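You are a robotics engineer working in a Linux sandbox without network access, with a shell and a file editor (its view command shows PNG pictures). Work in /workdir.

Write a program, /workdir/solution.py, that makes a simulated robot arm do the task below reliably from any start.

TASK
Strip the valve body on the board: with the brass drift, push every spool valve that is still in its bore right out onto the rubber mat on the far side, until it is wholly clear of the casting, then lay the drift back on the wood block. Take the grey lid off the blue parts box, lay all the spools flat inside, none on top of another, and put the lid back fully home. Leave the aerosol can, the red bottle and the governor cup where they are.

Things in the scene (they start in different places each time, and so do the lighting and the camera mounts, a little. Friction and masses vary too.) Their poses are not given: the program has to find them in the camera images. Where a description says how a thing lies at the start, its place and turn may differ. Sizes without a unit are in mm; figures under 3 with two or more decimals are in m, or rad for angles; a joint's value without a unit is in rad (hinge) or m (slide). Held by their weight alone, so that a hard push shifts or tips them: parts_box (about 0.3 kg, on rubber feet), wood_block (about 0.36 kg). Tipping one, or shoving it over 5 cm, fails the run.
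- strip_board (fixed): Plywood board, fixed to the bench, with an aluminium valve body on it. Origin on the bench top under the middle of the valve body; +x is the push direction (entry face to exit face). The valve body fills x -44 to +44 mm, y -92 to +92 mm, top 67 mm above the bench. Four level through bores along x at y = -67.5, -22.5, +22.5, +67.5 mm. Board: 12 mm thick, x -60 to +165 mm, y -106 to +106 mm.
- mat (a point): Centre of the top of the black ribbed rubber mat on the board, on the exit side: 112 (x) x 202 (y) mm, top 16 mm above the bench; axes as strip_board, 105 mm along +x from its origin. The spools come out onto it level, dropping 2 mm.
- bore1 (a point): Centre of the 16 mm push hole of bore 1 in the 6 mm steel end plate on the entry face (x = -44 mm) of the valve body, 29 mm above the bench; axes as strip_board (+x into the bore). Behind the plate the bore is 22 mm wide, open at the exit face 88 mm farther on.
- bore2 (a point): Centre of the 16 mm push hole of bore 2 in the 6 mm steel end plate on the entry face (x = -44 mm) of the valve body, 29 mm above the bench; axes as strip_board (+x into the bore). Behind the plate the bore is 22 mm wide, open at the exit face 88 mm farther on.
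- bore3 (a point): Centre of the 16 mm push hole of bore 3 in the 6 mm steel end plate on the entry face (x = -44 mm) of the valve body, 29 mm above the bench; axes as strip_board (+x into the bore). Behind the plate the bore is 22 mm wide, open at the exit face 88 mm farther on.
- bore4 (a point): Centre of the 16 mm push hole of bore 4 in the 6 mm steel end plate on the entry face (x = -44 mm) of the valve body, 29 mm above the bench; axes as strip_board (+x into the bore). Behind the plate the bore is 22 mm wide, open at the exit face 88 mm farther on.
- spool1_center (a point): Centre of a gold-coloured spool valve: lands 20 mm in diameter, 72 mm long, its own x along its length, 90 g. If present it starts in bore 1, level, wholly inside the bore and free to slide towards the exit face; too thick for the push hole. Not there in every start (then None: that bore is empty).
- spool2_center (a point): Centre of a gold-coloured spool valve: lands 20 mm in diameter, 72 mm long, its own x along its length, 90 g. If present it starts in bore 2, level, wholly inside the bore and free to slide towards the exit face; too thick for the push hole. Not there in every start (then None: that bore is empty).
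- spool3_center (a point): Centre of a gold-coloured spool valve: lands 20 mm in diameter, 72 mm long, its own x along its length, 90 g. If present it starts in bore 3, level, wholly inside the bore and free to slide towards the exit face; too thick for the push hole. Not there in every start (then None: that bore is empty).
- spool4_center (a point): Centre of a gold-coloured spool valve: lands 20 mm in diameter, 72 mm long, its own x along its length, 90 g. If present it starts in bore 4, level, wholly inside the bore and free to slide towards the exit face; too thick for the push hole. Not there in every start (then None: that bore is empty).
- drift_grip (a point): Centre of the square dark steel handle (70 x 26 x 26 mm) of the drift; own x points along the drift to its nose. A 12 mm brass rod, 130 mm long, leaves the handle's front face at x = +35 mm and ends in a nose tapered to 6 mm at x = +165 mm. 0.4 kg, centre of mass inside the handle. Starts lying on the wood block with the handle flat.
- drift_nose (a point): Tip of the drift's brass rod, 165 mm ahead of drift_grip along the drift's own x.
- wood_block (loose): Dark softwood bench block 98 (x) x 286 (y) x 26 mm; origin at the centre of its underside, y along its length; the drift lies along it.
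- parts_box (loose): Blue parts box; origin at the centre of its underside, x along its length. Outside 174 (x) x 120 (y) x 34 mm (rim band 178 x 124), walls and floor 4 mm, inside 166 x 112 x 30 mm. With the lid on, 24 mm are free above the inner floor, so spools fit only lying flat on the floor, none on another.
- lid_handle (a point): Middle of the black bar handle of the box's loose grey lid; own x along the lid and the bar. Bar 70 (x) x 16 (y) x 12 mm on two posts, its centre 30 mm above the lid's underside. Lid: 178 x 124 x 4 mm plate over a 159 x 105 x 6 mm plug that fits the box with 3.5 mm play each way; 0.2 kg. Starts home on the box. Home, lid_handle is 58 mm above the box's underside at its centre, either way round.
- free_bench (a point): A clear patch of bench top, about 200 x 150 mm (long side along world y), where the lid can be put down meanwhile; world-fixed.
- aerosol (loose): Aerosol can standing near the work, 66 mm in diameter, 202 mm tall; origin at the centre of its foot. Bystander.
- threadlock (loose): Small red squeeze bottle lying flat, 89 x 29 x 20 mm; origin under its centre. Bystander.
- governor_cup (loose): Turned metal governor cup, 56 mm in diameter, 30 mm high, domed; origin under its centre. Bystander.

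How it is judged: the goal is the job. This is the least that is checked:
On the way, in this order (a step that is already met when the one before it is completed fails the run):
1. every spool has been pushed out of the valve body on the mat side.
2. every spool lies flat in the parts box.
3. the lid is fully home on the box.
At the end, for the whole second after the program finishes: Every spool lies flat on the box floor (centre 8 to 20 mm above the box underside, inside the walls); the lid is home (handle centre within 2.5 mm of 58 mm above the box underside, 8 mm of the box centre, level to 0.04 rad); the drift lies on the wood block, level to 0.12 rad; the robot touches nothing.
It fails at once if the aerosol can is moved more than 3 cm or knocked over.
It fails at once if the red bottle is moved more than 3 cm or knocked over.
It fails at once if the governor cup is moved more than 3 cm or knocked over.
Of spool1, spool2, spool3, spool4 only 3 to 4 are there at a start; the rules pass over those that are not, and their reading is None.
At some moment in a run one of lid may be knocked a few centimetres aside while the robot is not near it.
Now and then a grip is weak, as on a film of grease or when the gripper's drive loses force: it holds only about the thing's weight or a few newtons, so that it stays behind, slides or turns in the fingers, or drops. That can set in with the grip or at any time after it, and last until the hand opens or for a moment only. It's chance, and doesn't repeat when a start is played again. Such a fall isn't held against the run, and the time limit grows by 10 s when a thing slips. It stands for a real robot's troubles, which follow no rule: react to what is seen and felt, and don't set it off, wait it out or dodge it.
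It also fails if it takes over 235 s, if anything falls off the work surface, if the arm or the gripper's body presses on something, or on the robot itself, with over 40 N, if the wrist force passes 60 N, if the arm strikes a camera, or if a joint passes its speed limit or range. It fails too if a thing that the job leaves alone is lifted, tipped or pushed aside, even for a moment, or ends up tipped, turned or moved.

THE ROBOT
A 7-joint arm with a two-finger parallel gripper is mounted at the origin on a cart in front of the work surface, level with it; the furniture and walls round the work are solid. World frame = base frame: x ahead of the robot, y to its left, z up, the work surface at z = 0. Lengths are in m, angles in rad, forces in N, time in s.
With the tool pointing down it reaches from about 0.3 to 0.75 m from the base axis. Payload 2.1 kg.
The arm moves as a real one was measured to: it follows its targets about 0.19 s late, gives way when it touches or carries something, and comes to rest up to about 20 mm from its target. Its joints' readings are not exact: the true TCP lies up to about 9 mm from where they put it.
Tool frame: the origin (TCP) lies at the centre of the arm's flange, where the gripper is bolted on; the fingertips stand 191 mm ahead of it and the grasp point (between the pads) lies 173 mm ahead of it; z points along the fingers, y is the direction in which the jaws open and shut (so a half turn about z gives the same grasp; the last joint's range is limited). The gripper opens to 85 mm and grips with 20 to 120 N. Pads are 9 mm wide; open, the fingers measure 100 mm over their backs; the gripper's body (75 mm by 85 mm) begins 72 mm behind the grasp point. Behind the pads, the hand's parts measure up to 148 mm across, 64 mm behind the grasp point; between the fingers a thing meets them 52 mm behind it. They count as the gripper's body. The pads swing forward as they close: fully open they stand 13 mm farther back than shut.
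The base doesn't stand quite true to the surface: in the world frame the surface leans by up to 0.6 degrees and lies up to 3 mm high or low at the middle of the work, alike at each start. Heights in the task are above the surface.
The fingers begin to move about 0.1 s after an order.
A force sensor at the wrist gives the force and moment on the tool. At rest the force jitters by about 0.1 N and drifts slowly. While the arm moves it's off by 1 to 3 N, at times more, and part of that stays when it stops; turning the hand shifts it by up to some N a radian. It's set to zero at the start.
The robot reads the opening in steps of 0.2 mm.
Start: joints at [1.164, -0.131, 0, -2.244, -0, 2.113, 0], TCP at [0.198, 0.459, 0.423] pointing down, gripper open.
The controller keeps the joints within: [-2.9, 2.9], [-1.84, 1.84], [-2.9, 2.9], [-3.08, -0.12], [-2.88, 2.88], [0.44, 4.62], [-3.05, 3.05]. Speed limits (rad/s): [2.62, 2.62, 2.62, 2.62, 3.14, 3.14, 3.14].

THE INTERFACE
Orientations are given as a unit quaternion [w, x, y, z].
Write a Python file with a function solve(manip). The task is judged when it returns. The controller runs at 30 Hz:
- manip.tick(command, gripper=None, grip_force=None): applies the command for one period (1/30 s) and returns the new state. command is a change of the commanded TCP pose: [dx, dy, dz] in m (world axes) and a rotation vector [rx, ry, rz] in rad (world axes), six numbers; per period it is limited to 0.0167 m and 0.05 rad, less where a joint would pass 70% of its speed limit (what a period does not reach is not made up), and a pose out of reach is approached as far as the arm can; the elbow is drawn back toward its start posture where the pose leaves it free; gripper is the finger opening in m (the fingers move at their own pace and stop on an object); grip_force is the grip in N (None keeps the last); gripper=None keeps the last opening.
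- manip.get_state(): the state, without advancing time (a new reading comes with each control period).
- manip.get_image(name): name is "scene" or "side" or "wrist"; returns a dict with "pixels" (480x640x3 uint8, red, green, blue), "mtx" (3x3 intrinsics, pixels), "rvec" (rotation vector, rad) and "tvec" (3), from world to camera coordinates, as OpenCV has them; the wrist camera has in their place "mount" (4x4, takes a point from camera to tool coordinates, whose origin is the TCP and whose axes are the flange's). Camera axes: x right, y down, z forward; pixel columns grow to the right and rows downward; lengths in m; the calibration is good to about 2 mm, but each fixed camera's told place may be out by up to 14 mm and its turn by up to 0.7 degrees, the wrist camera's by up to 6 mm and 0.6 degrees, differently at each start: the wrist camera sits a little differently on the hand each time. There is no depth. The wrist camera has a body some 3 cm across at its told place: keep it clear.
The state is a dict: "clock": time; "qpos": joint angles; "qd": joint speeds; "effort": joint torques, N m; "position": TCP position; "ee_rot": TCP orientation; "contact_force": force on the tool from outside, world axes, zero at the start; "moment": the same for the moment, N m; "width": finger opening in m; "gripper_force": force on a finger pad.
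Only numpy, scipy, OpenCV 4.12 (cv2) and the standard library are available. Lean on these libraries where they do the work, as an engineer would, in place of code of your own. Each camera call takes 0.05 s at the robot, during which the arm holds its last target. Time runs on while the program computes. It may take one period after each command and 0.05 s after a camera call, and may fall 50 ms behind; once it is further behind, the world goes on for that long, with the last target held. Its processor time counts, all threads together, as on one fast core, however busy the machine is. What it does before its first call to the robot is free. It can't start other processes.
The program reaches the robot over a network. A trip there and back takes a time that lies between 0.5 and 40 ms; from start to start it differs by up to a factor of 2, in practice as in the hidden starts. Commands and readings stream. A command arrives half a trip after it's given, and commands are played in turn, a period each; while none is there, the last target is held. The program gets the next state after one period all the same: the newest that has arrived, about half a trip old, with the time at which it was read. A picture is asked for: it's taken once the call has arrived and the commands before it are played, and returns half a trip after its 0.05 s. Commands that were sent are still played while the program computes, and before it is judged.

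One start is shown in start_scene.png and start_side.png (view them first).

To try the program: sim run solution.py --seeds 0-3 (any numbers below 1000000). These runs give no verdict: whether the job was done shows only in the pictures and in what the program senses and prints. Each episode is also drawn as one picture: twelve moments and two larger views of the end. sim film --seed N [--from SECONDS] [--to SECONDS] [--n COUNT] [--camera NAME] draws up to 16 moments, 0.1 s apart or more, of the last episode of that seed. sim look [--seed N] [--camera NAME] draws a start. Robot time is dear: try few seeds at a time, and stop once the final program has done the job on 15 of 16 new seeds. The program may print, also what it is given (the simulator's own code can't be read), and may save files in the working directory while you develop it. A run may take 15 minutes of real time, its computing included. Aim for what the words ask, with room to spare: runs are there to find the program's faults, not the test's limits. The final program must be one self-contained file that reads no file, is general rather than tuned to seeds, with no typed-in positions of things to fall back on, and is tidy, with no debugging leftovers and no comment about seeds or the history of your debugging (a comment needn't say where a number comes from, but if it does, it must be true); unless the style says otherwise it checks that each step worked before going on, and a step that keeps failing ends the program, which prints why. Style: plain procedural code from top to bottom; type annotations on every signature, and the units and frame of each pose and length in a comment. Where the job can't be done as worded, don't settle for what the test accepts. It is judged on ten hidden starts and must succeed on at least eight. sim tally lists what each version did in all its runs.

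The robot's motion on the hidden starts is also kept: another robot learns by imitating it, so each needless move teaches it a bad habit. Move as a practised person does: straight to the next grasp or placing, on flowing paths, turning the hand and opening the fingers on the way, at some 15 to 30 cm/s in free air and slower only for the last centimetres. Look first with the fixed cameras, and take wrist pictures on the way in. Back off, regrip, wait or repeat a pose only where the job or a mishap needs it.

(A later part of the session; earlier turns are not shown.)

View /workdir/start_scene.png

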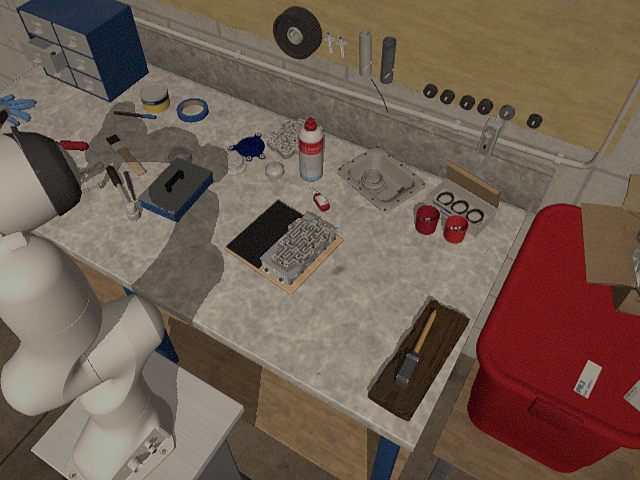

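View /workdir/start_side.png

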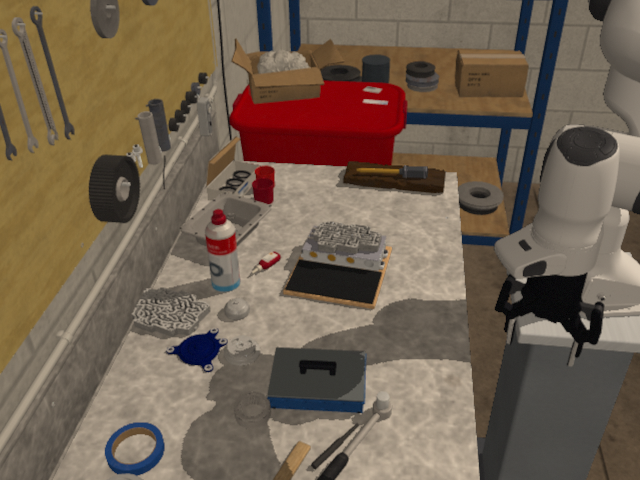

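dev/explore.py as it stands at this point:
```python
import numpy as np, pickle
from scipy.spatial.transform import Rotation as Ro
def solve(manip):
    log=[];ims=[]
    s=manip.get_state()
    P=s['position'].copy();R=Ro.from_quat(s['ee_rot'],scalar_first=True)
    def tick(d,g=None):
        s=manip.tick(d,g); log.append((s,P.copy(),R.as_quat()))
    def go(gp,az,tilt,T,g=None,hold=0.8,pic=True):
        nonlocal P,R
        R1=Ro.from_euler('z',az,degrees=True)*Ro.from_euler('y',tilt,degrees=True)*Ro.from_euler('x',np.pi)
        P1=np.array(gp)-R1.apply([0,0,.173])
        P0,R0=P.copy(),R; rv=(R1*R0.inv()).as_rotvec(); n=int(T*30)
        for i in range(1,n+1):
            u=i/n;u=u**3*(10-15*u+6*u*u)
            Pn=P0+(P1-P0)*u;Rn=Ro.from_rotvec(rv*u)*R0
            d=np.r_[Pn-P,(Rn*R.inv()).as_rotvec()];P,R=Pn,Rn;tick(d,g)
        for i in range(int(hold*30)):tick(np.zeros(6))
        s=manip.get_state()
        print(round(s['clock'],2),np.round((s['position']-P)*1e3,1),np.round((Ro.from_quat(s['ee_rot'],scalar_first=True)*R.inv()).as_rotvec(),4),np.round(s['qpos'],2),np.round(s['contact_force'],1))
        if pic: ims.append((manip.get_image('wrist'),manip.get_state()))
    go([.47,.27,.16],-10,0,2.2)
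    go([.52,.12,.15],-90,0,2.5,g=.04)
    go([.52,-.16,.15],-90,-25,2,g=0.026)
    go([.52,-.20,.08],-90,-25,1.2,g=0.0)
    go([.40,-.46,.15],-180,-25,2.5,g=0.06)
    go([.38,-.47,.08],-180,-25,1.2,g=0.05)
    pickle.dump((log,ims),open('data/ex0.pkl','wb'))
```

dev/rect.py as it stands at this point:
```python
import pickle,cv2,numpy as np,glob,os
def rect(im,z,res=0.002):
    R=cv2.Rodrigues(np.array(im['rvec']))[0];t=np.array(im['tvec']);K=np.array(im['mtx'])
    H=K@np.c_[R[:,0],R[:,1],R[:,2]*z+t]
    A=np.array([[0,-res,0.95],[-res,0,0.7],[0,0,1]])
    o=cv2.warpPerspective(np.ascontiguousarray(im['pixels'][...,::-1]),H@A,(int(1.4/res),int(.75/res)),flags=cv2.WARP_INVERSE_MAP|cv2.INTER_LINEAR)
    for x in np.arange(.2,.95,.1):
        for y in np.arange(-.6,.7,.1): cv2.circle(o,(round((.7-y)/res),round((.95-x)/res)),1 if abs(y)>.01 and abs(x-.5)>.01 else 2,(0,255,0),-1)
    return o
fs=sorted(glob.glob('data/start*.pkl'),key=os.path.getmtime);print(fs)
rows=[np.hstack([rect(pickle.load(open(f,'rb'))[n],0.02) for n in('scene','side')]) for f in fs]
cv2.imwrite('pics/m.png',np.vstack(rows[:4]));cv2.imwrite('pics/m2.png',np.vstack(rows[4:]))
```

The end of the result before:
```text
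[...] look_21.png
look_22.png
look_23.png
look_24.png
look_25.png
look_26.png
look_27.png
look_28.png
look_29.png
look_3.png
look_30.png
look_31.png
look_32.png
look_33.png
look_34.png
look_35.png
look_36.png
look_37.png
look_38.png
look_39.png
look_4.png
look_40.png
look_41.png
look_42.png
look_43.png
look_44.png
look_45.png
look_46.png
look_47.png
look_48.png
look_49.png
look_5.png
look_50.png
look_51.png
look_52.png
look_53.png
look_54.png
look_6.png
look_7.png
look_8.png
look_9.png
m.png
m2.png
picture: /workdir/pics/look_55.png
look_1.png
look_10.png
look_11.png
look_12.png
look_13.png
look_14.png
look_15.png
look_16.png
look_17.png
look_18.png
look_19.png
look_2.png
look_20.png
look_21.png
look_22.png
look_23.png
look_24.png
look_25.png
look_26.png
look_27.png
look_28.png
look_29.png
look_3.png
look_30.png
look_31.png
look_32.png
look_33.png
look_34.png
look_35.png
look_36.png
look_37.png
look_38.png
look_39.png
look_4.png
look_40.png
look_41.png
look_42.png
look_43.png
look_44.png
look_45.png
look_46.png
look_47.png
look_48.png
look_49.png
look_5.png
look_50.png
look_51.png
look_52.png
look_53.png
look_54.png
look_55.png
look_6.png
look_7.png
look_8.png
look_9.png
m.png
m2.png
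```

```bash
cd /workdir; python3 - <<'E'
import cv2,numpy as np,pickle
d=pickle.load(open('data/start_1915e0.pkl','rb'))['scene']
R=cv2.Rodrigues(np.array(d['rvec']))[0];t=np.array(d['tvec']);K=np.array(d['mtx'])
H=K@np.c_[R[:,0],R[:,1],R[:,2]*.02+t];res=.003
A=np.array([[0,-res,0.85],[-res,0,0.45],[0,0,1]])
o=[cv2.warpPerspective(cv2.imread(f'pics/look_{s-93}.png'),H@A,(320,210),flags=cv2.WARP_INVERSE_MAP|1) for s in range(100,148)]
for s,i in zip(range(100,148),o): cv2.putText(i,str(s),(2,200),0,.5,(0,0,255),1)
cv2.imwrite('pics/m.png',np.vstack([np.hstack(o[i:i+6]) for i in range(0,48,6)]))
E
sed -i 's/,-25,/,25,/' dev/explore.py; sim run dev/explore.py --seeds 0; python3 - <<'E'
import pickle,cv2,numpy as np
log,ims=pickle.load(open('/workdir/data/ex0.pkl','rb'))
o=[i['pixels'][...,::-1] for i,s in ims]
cv2.imwrite('/workdir/pics/m2.png',np.vstack([np.hstack(o[:3]),np.hstack(o[3:])]))
E
```

View /workdir/pics/m.png

View /workdir/pics/m2.png

```text
seed 0: ran (18.09 s)
  peaks (forces smoothed over 0.04 s; joint_speed as a share of its limit): {'wrist_N': 1.02, 'joint_speed': 0.32}
  printed:
    2.99 [-5.2 -3.7 -1.5] [-0.0108  0.0032  0.0235] [ 0.71  0.09 -0.2  -2.23  0.01  2.31  0.66] [ 5.3 -6.2 -0.3]
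    6.36 [-1.5 -1.   0.2] [-0.0109  0.015   0.0219] [ 0.4   0.1  -0.18 -2.24  0.01  2.32  1.76] [  0.4 -12.9  -0.2]
    9.22 [-3.9  3.4 -3. ] [-0.0198 -0.0003 -0.0146] [-0.3   0.26 -0.17 -2.04  0.47  2.06  0.85] [ -0.2 -12.6  -2.9]
    11.29 [-4.2  3.8 -1.1] [ 0.0028  0.01   -0.0094] [-0.49  0.42 -0.02 -1.98  0.46  2.12  0.77] [ -0.3 -12.2  -3. ]
    14.66 [ 3.  -4.9 -7.6] [0.0067 0.0104 0.0227] [-0.87  0.22 -0.08 -2.18  0.68  2.54  1.64] [-7.2 -8.1 -2.8]
    16.72 [-0.1  2.6 -1.1] [ 0.0171  0.0174 -0.0078] [-1.02  0.33  0.07 -2.21  0.76  2.66  1.53] [-7.2 -7.4 -2.6]
seed 0 drawn, picture: /workdir/pics/film_9_0.png
1 run
```

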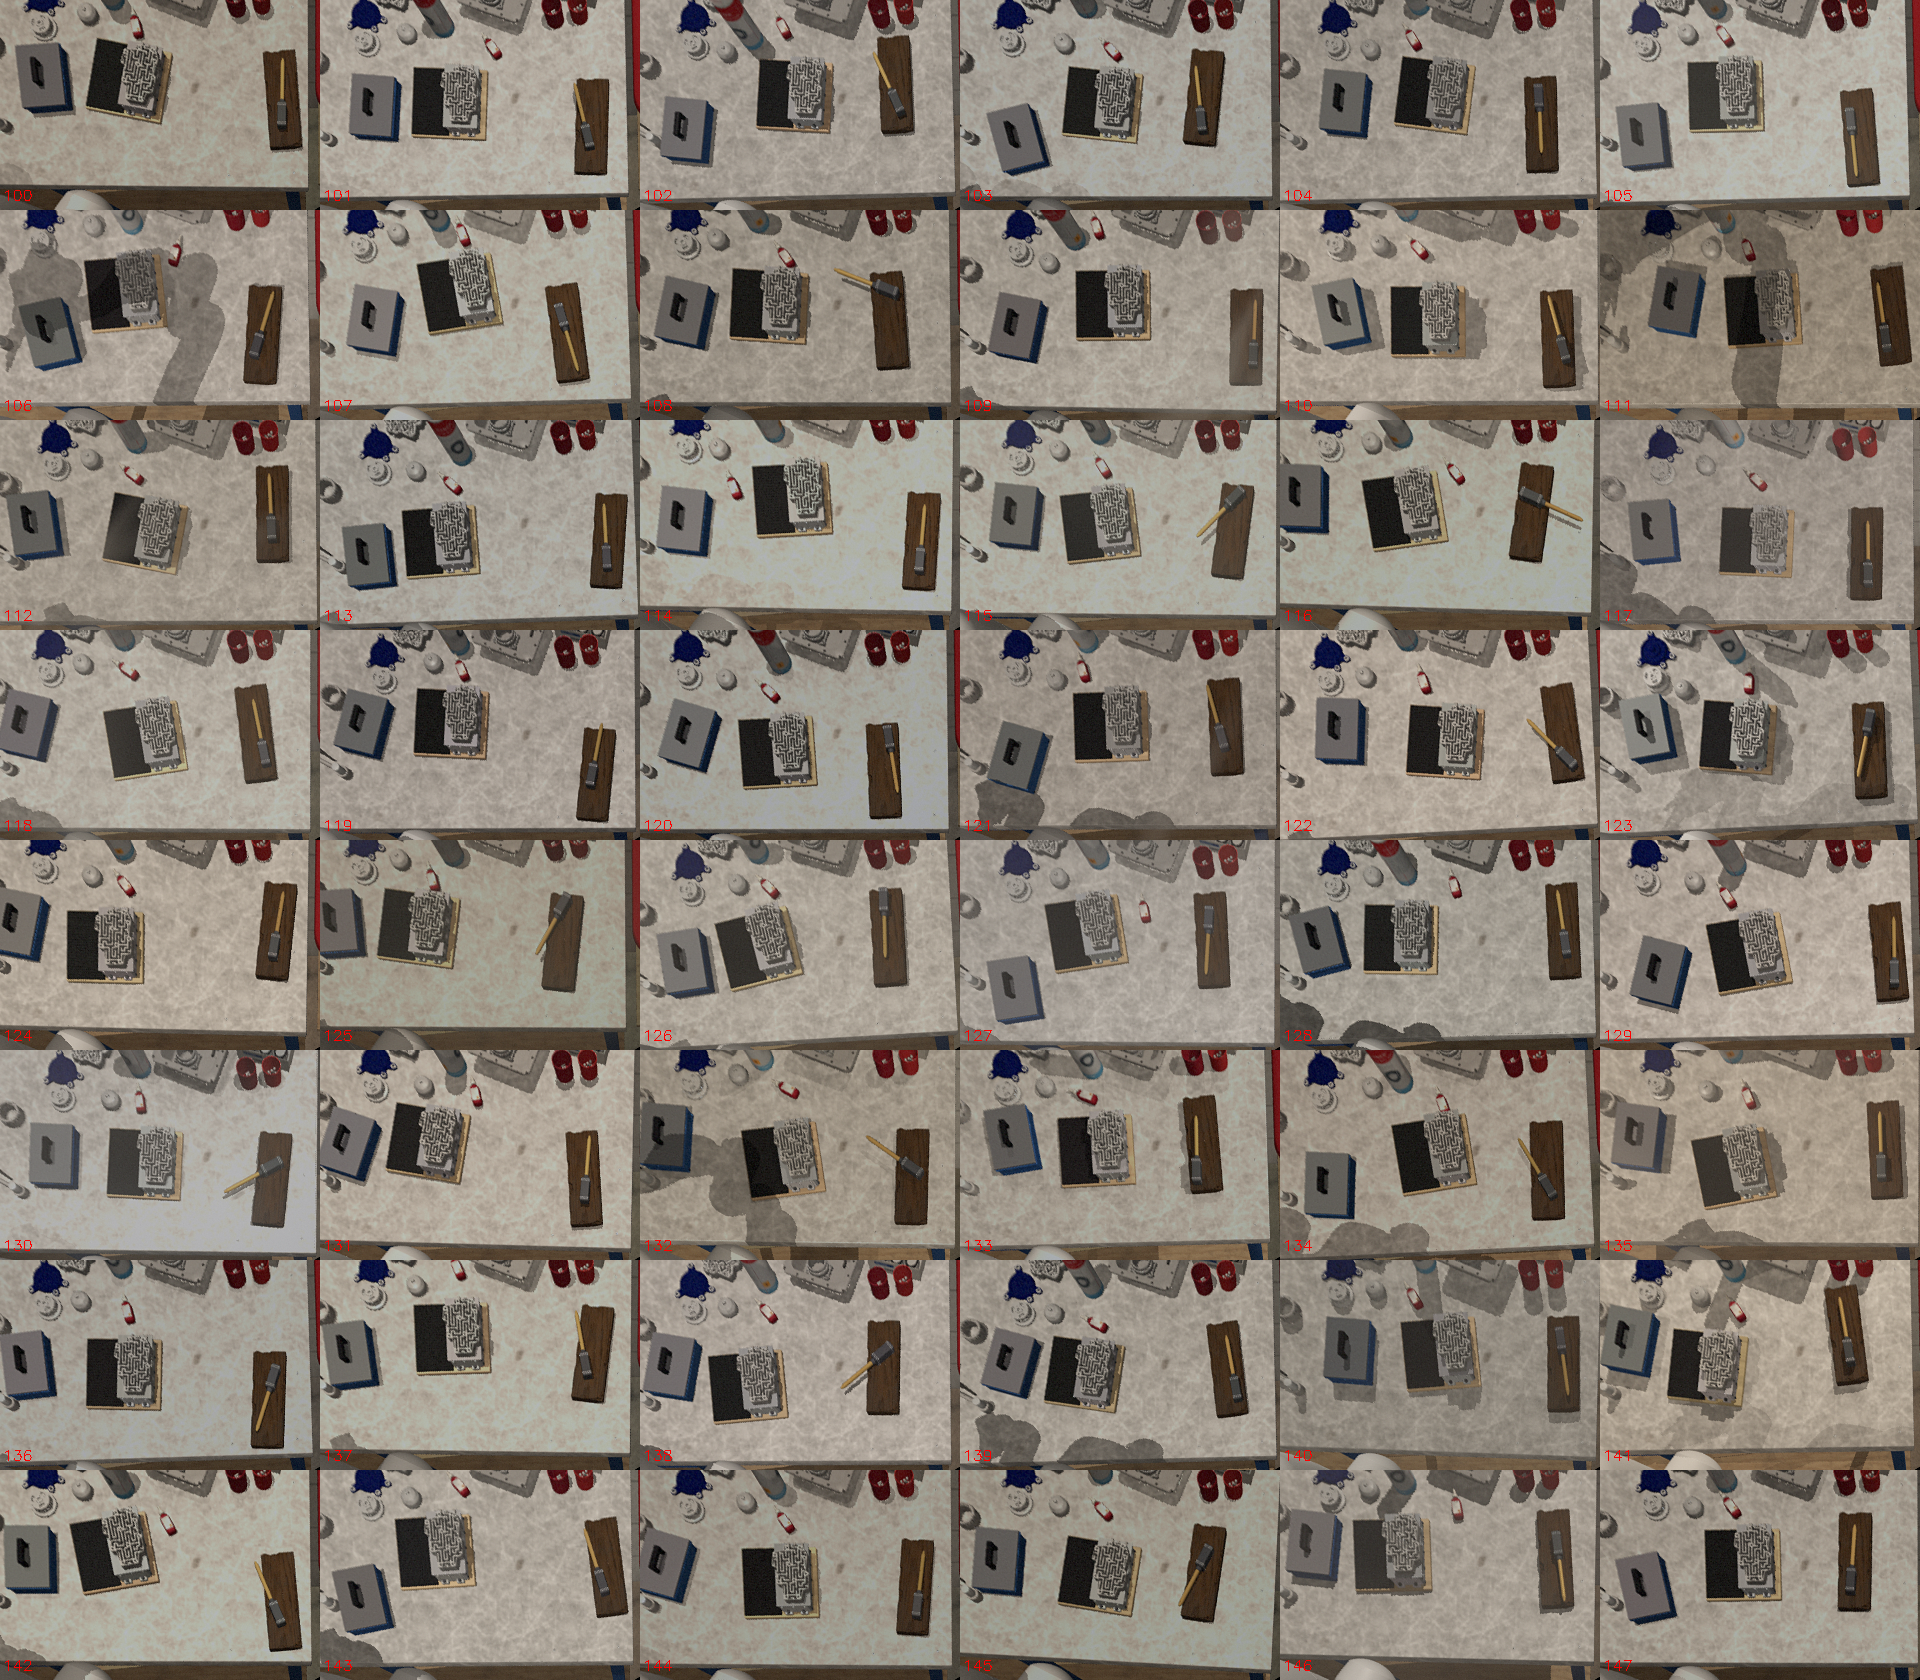

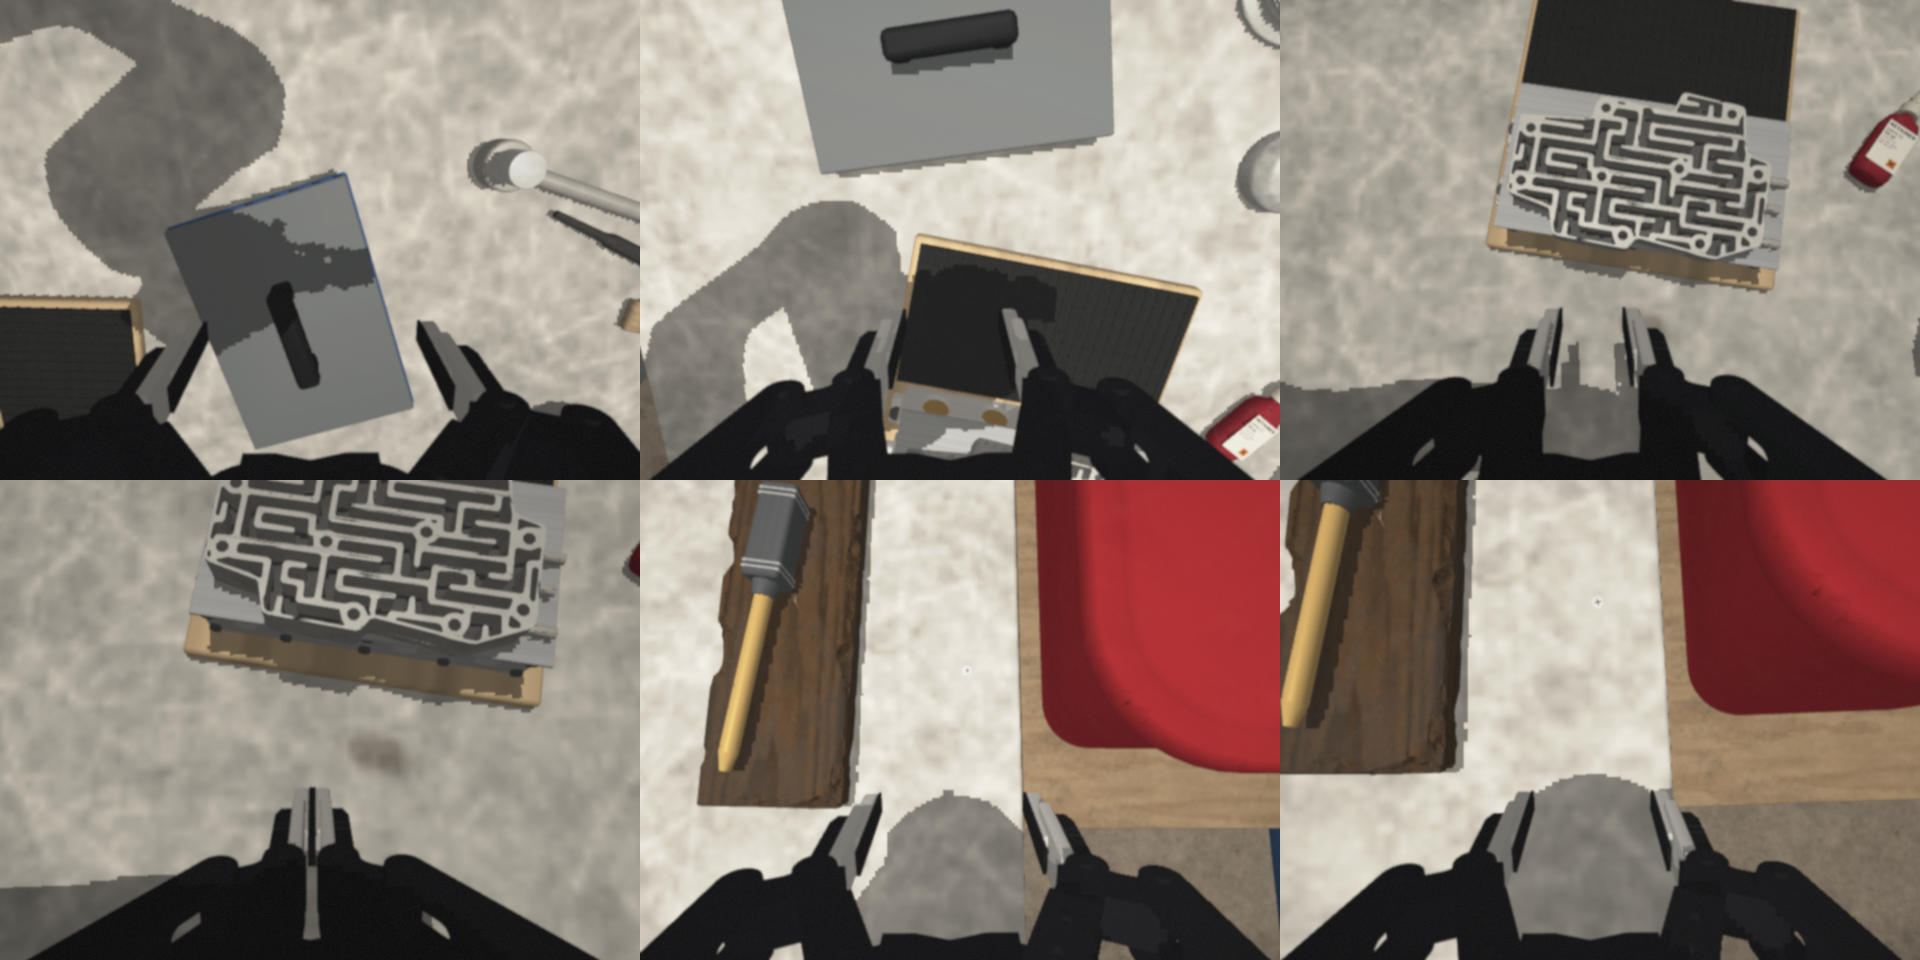

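```bash
cd /workdir; cat > dev/plot.py <<'E'
import cv2,numpy as np
def plot(t,series,path,W=1800,H=260):
    out=[]
    for name,Y in series:
        Y=np.asarray(Y,float).reshape(len(t),-1);im=np.full((H,W,3),255,np.uint8)
        lo,hi=np.nanmin(Y),np.nanmax(Y)+1e-9
        X=(np.asarray(t)-t[0])/(t[-1]-t[0])*(W-1)
        step=max(1,int((t[-1]-t[0])/30))
        for s in range(int(t[0])+1,int(t[-1])+1,step):
            x=int((s-t[0])/(t[-1]-t[0])*(W-1));cv2.line(im,(x,0),(x,H),(225,225,225));cv2.putText(im,str(s),(x+2,H-4),0,.4,(0,0,0))
        y=int((hi)/(hi-lo)*(H-1));cv2.line(im,(0,y),(W,y),(150,150,150))
        for k in range(Y.shape[1]):
            cv2.polylines(im,[np.c_[X,(hi-Y[:,k])/(hi-lo)*(H-1)].astype(np.int32)],False,[(0,0,220),(0,160,0),(220,0,0),(0,0,0),(200,0,200),(0,180,200),(180,180,0)][k],1,16)
        cv2.putText(im,f'{name} [{lo:.3f},{hi:.3f}]',(5,15),0,.5,(0,0,0));im[-1]=0;out.append(im)
    cv2.imwrite(path,np.vstack(out))
E
python3 - <<'E'
import sys;sys.path.insert(0,'dev')
from plot import plot
import pickle,cv2,numpy as np
from scipy.spatial.transform import Rotation as Ro
log,ims=pickle.load(open('/workdir/data/ex0.pkl','rb'))
t=np.array([l[0]['clock'] for l in log]);p=np.array([l[0]['position'] for l in log]);P=np.array([l[1] for l in log])
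r=Ro.from_quat([l[0]['ee_rot'] for l in log],scalar_first=True);R=Ro.from_quat([l[2] for l in log])
for k in range(3,9):
    print(k,(p[k:]-P[:-k]).std(0)*1e3,(r[k:]*R[:-k].inv()).as_rotvec().std(0))
k=5
print(np.diff(t)[:10], np.diff(t).max())
plot(t[k:],[('P',P[k:]),('err',(p[k:]-P[:-k])*1e3),('rerr',(r[k:]*R[:-k].inv()).as_rotvec()),('F',[l[0]['contact_force'] for l in log][k:]),('M',[l[0]['moment'] for l in log][k:]),('w',[l[0]['width'] for l in log][k:])],'pics/m.png',H=220)
a=cv2.resize(ims[3][0]['pixels'][60:260,160:600,::-1],None,fx=4,fy=4,interpolation=cv2.INTER_CUBIC)
b=cv2.resize(ims[2][0]['pixels'][290:480,100:540,::-1],None,fx=4,fy=4,interpolation=cv2.INTER_CUBIC)
cv2.imwrite('pics/m2.png',(255*(np.vstack([a,b])/255)**.7).astype(np.uint8))
for i,s in ims: print(s['width'],s['gripper_force'])
E
```

View /workdir/pics/m.png

View /workdir/pics/m2.png

```text
3 [8.88913303 8.45327131 5.72992425] [0.01790396 0.00683612 0.05529416]
4 [6.99876661 6.25229025 4.7796566 ] [0.01574814 0.00683316 0.0430573 ]
5 [5.31452376 4.42638961 3.88150337] [0.01383425 0.00683069 0.03138191]
6 [4.1110136  3.61918957 3.0924367 ] [0.01228338 0.00682898 0.02129672]
7 [3.87646235 4.43632584 2.52765568] [0.01125226 0.00682805 0.01619849]
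8 [4.76179351 6.27299409 2.36200171] [0.01089229 0.00682802 0.02030923]
[0.0333 0.0334 0.0333 0.0333 0.0334 0.0333 0.0333 0.0334 0.0333 0.0333] 0.10000000000000053
0.085466 0.0
0.040015 0.0
0.025972000000000002 0.0
0.0 0.0
0.05994700000000001 0.0
0.049981000000000005 0.0
```

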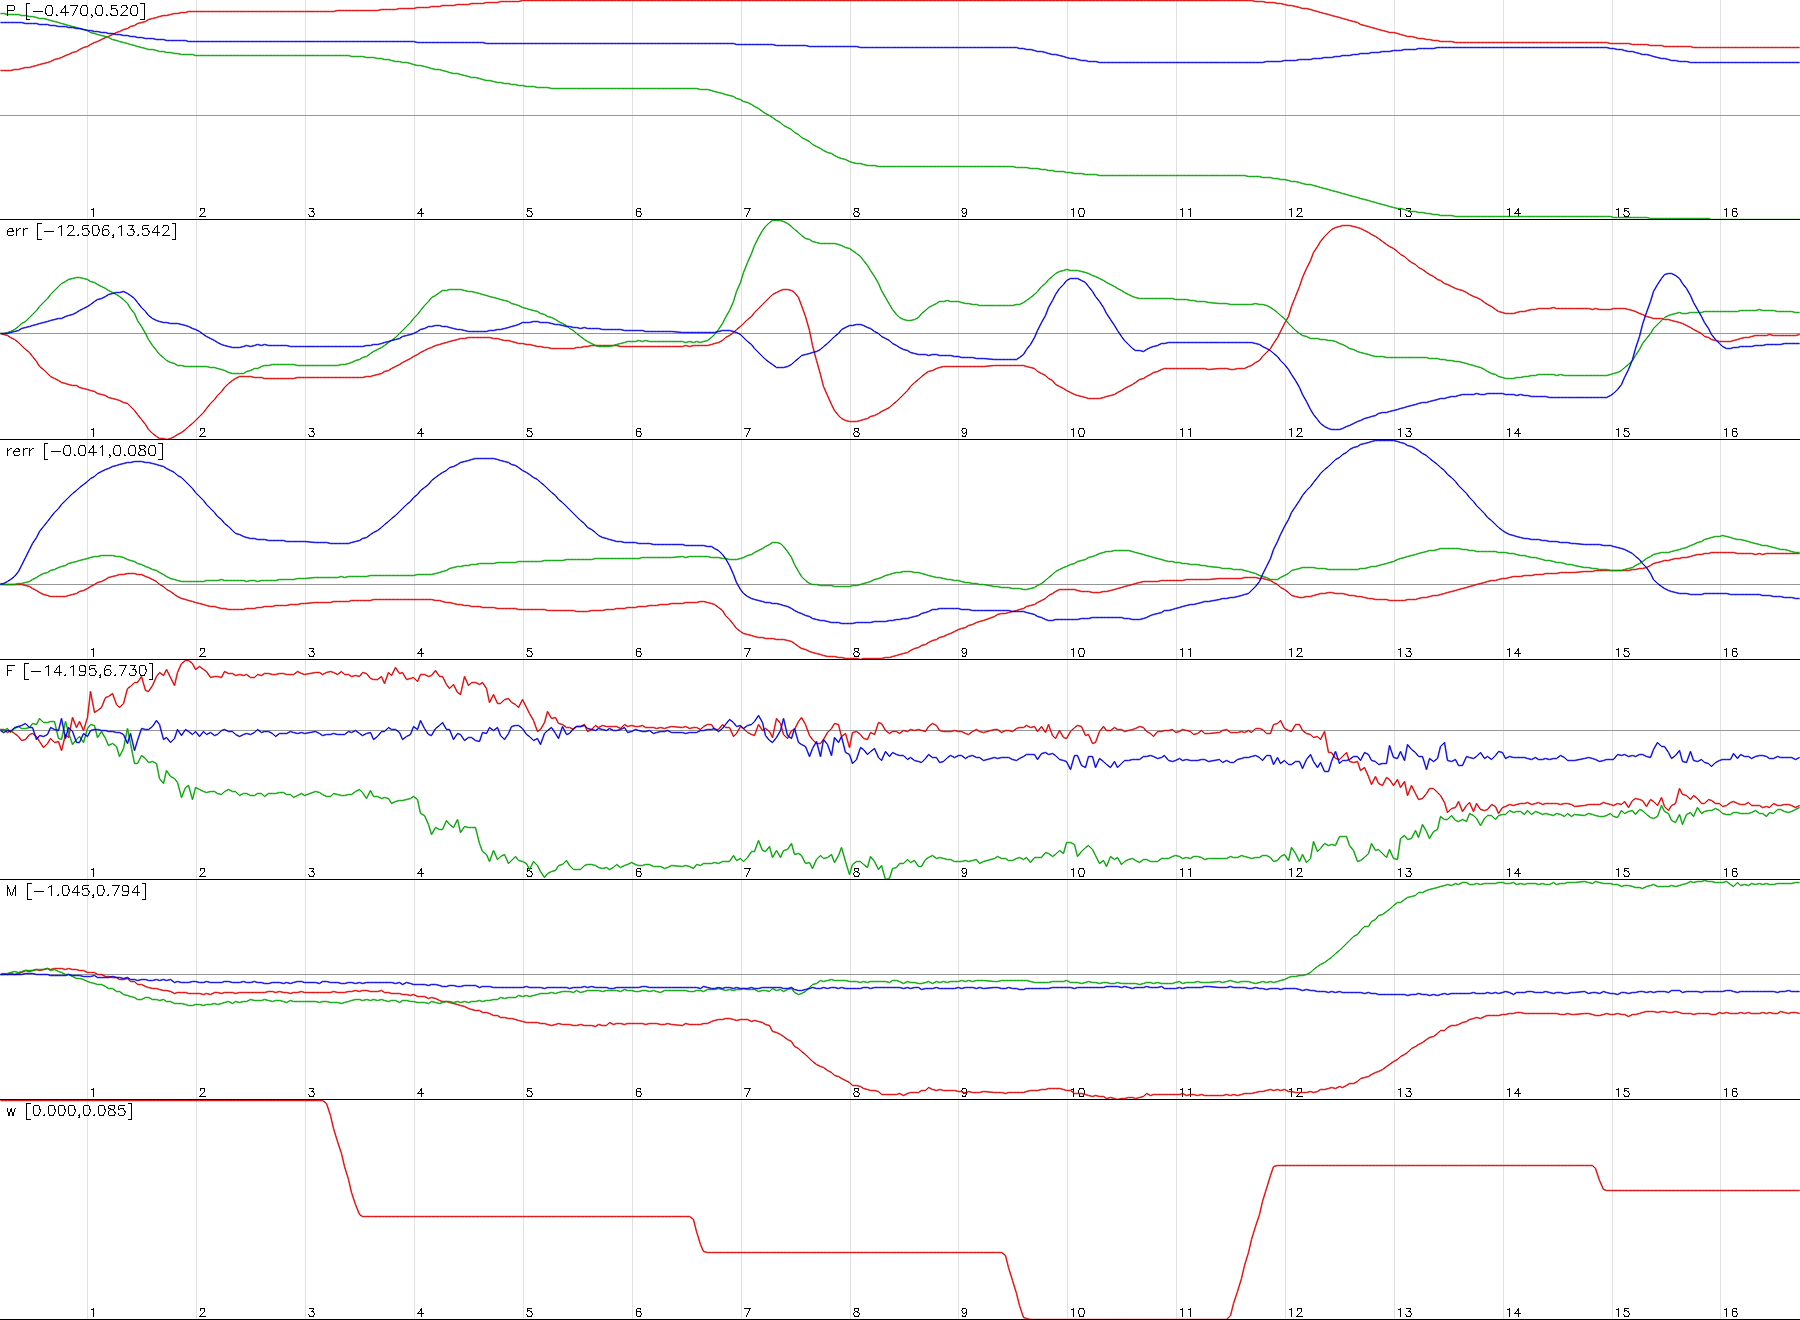

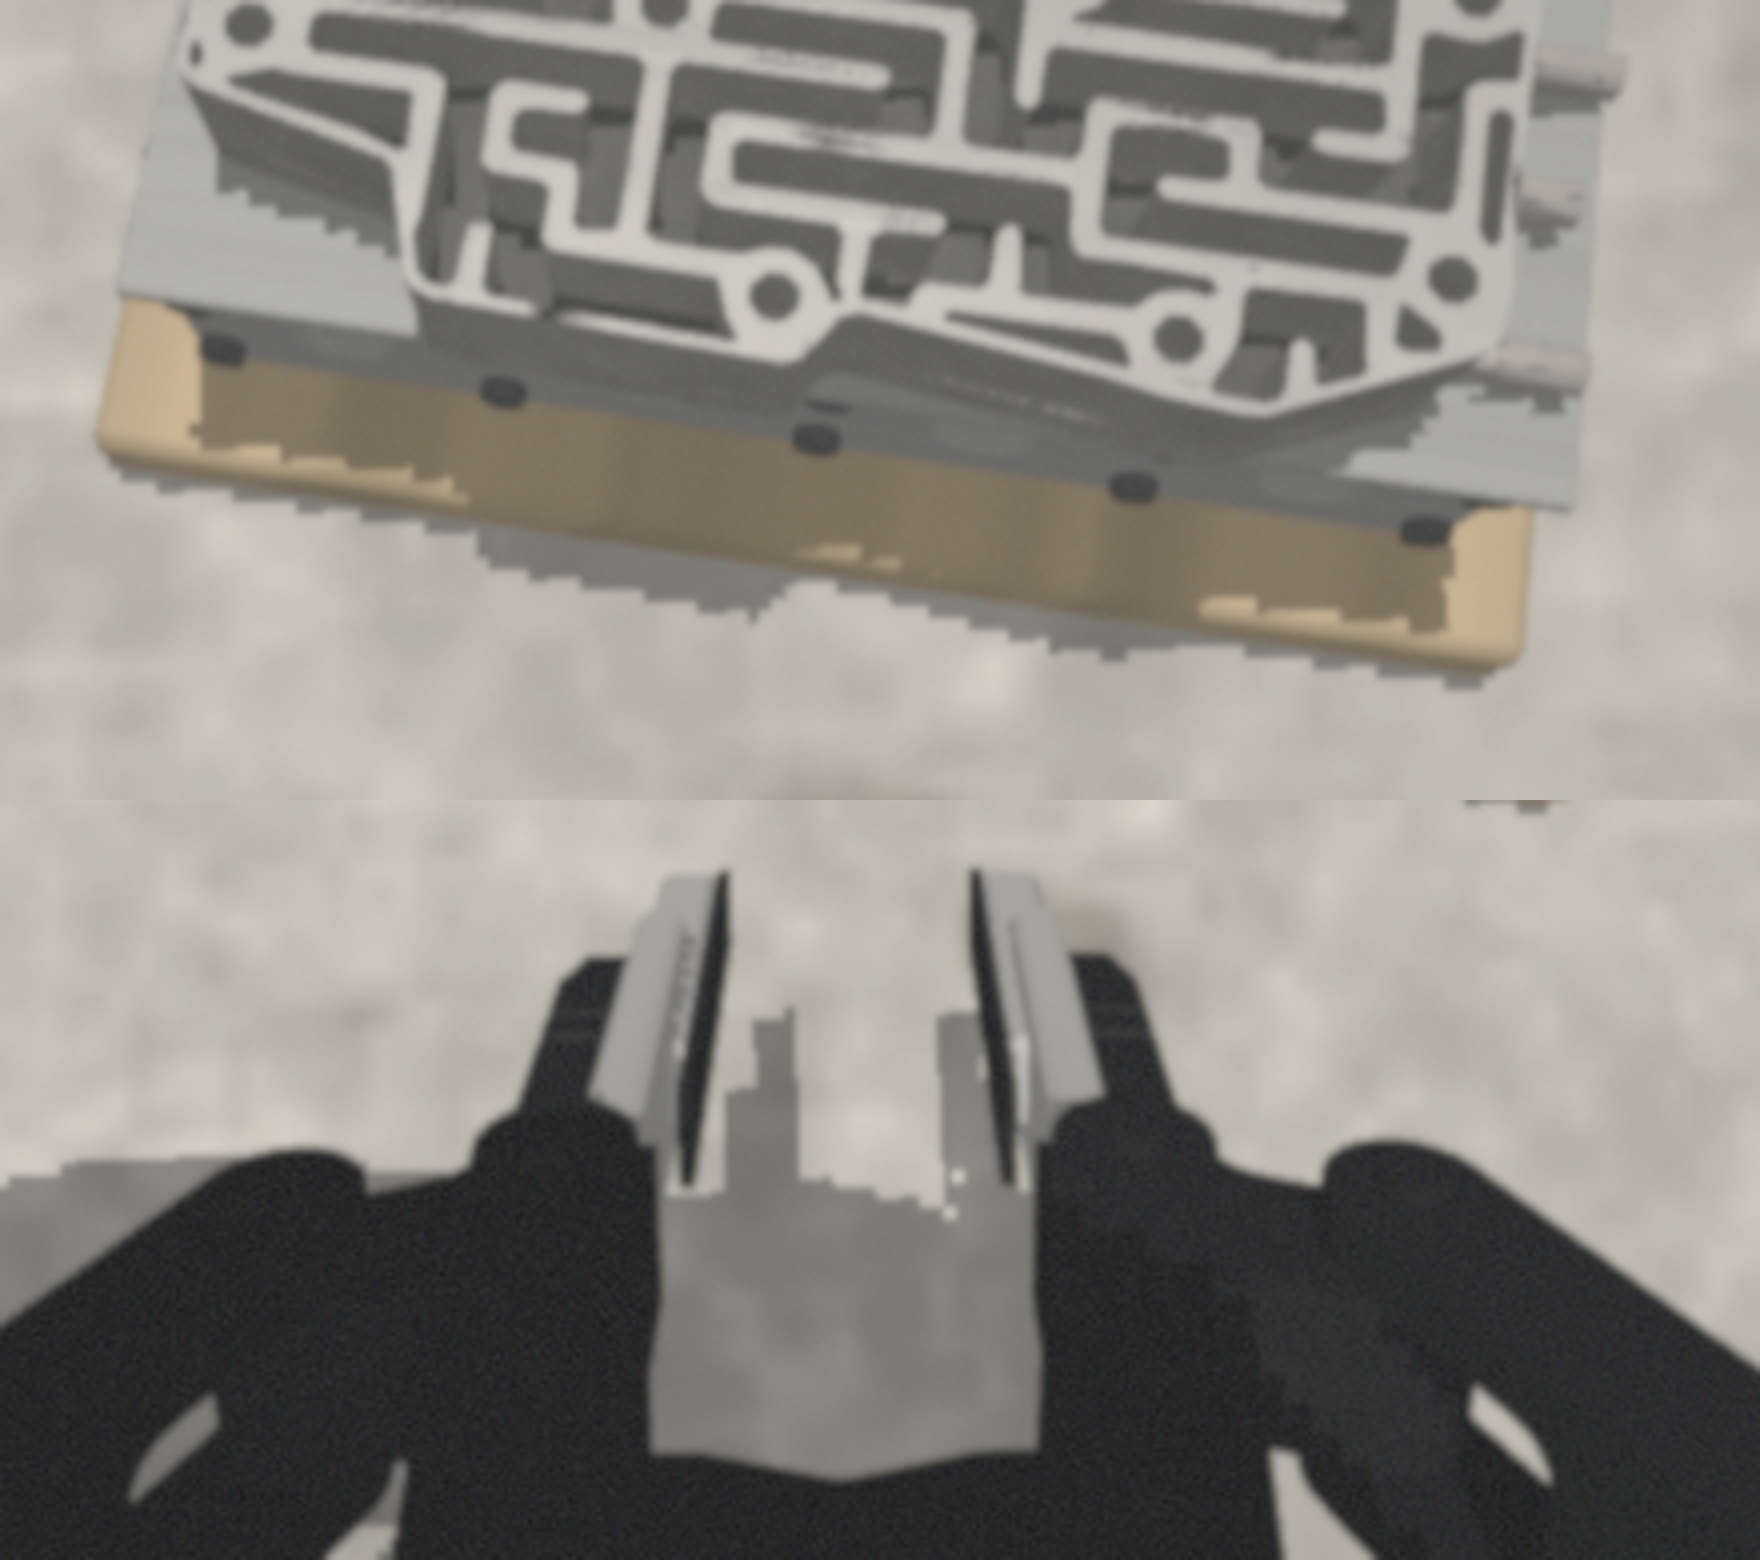

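```bash
cd /workdir; python3 - <<'E'
import pickle,cv2,numpy as np,glob,os
fs=sorted(glob.glob('data/start*.pkl'),key=os.path.getmtime)
rows=[]
for f in fs:
    d=pickle.load(open(f,'rb'))['wrist'];M=np.linalg.inv(d['mount']);K=np.array(d['mtx'])
    im=cv2.resize(d['pixels'][295:480,100:520,::-1],None,fx=2.3,fy=2.3,interpolation=cv2.INTER_CUBIC)
    for y in(-.0427,.0427):
        for x in(-.0045,.0045):
            for z in (.178,.141):
                p=K@(M@[x,y,z,1])[:3];p=p[:2]/p[2]
                cv2.circle(im,tuple(np.round((p+.5-[100,295])*2.3-.5).astype(int)),2,(0,0,255),-1)
    rows.append((255*(im/255)**.7).astype(np.uint8))
cv2.imwrite('pics/m.png',np.vstack([np.hstack(rows[i:i+2]) for i in range(0,8,2)]))
d=pickle.load(open(fs[0],'rb'))['wrist']
cv2.imwrite('pics/m2.png',(255*(np.hstack([cv2.resize(d['pixels'][305:425,a:a+110,::-1],None,fx=8,fy=8,interpolation=cv2.INTER_CUBIC) for a in (120,400)])/255)**.6).astype(np.uint8))
E
```

View /workdir/pics/m.png

View /workdir/pics/m2.png

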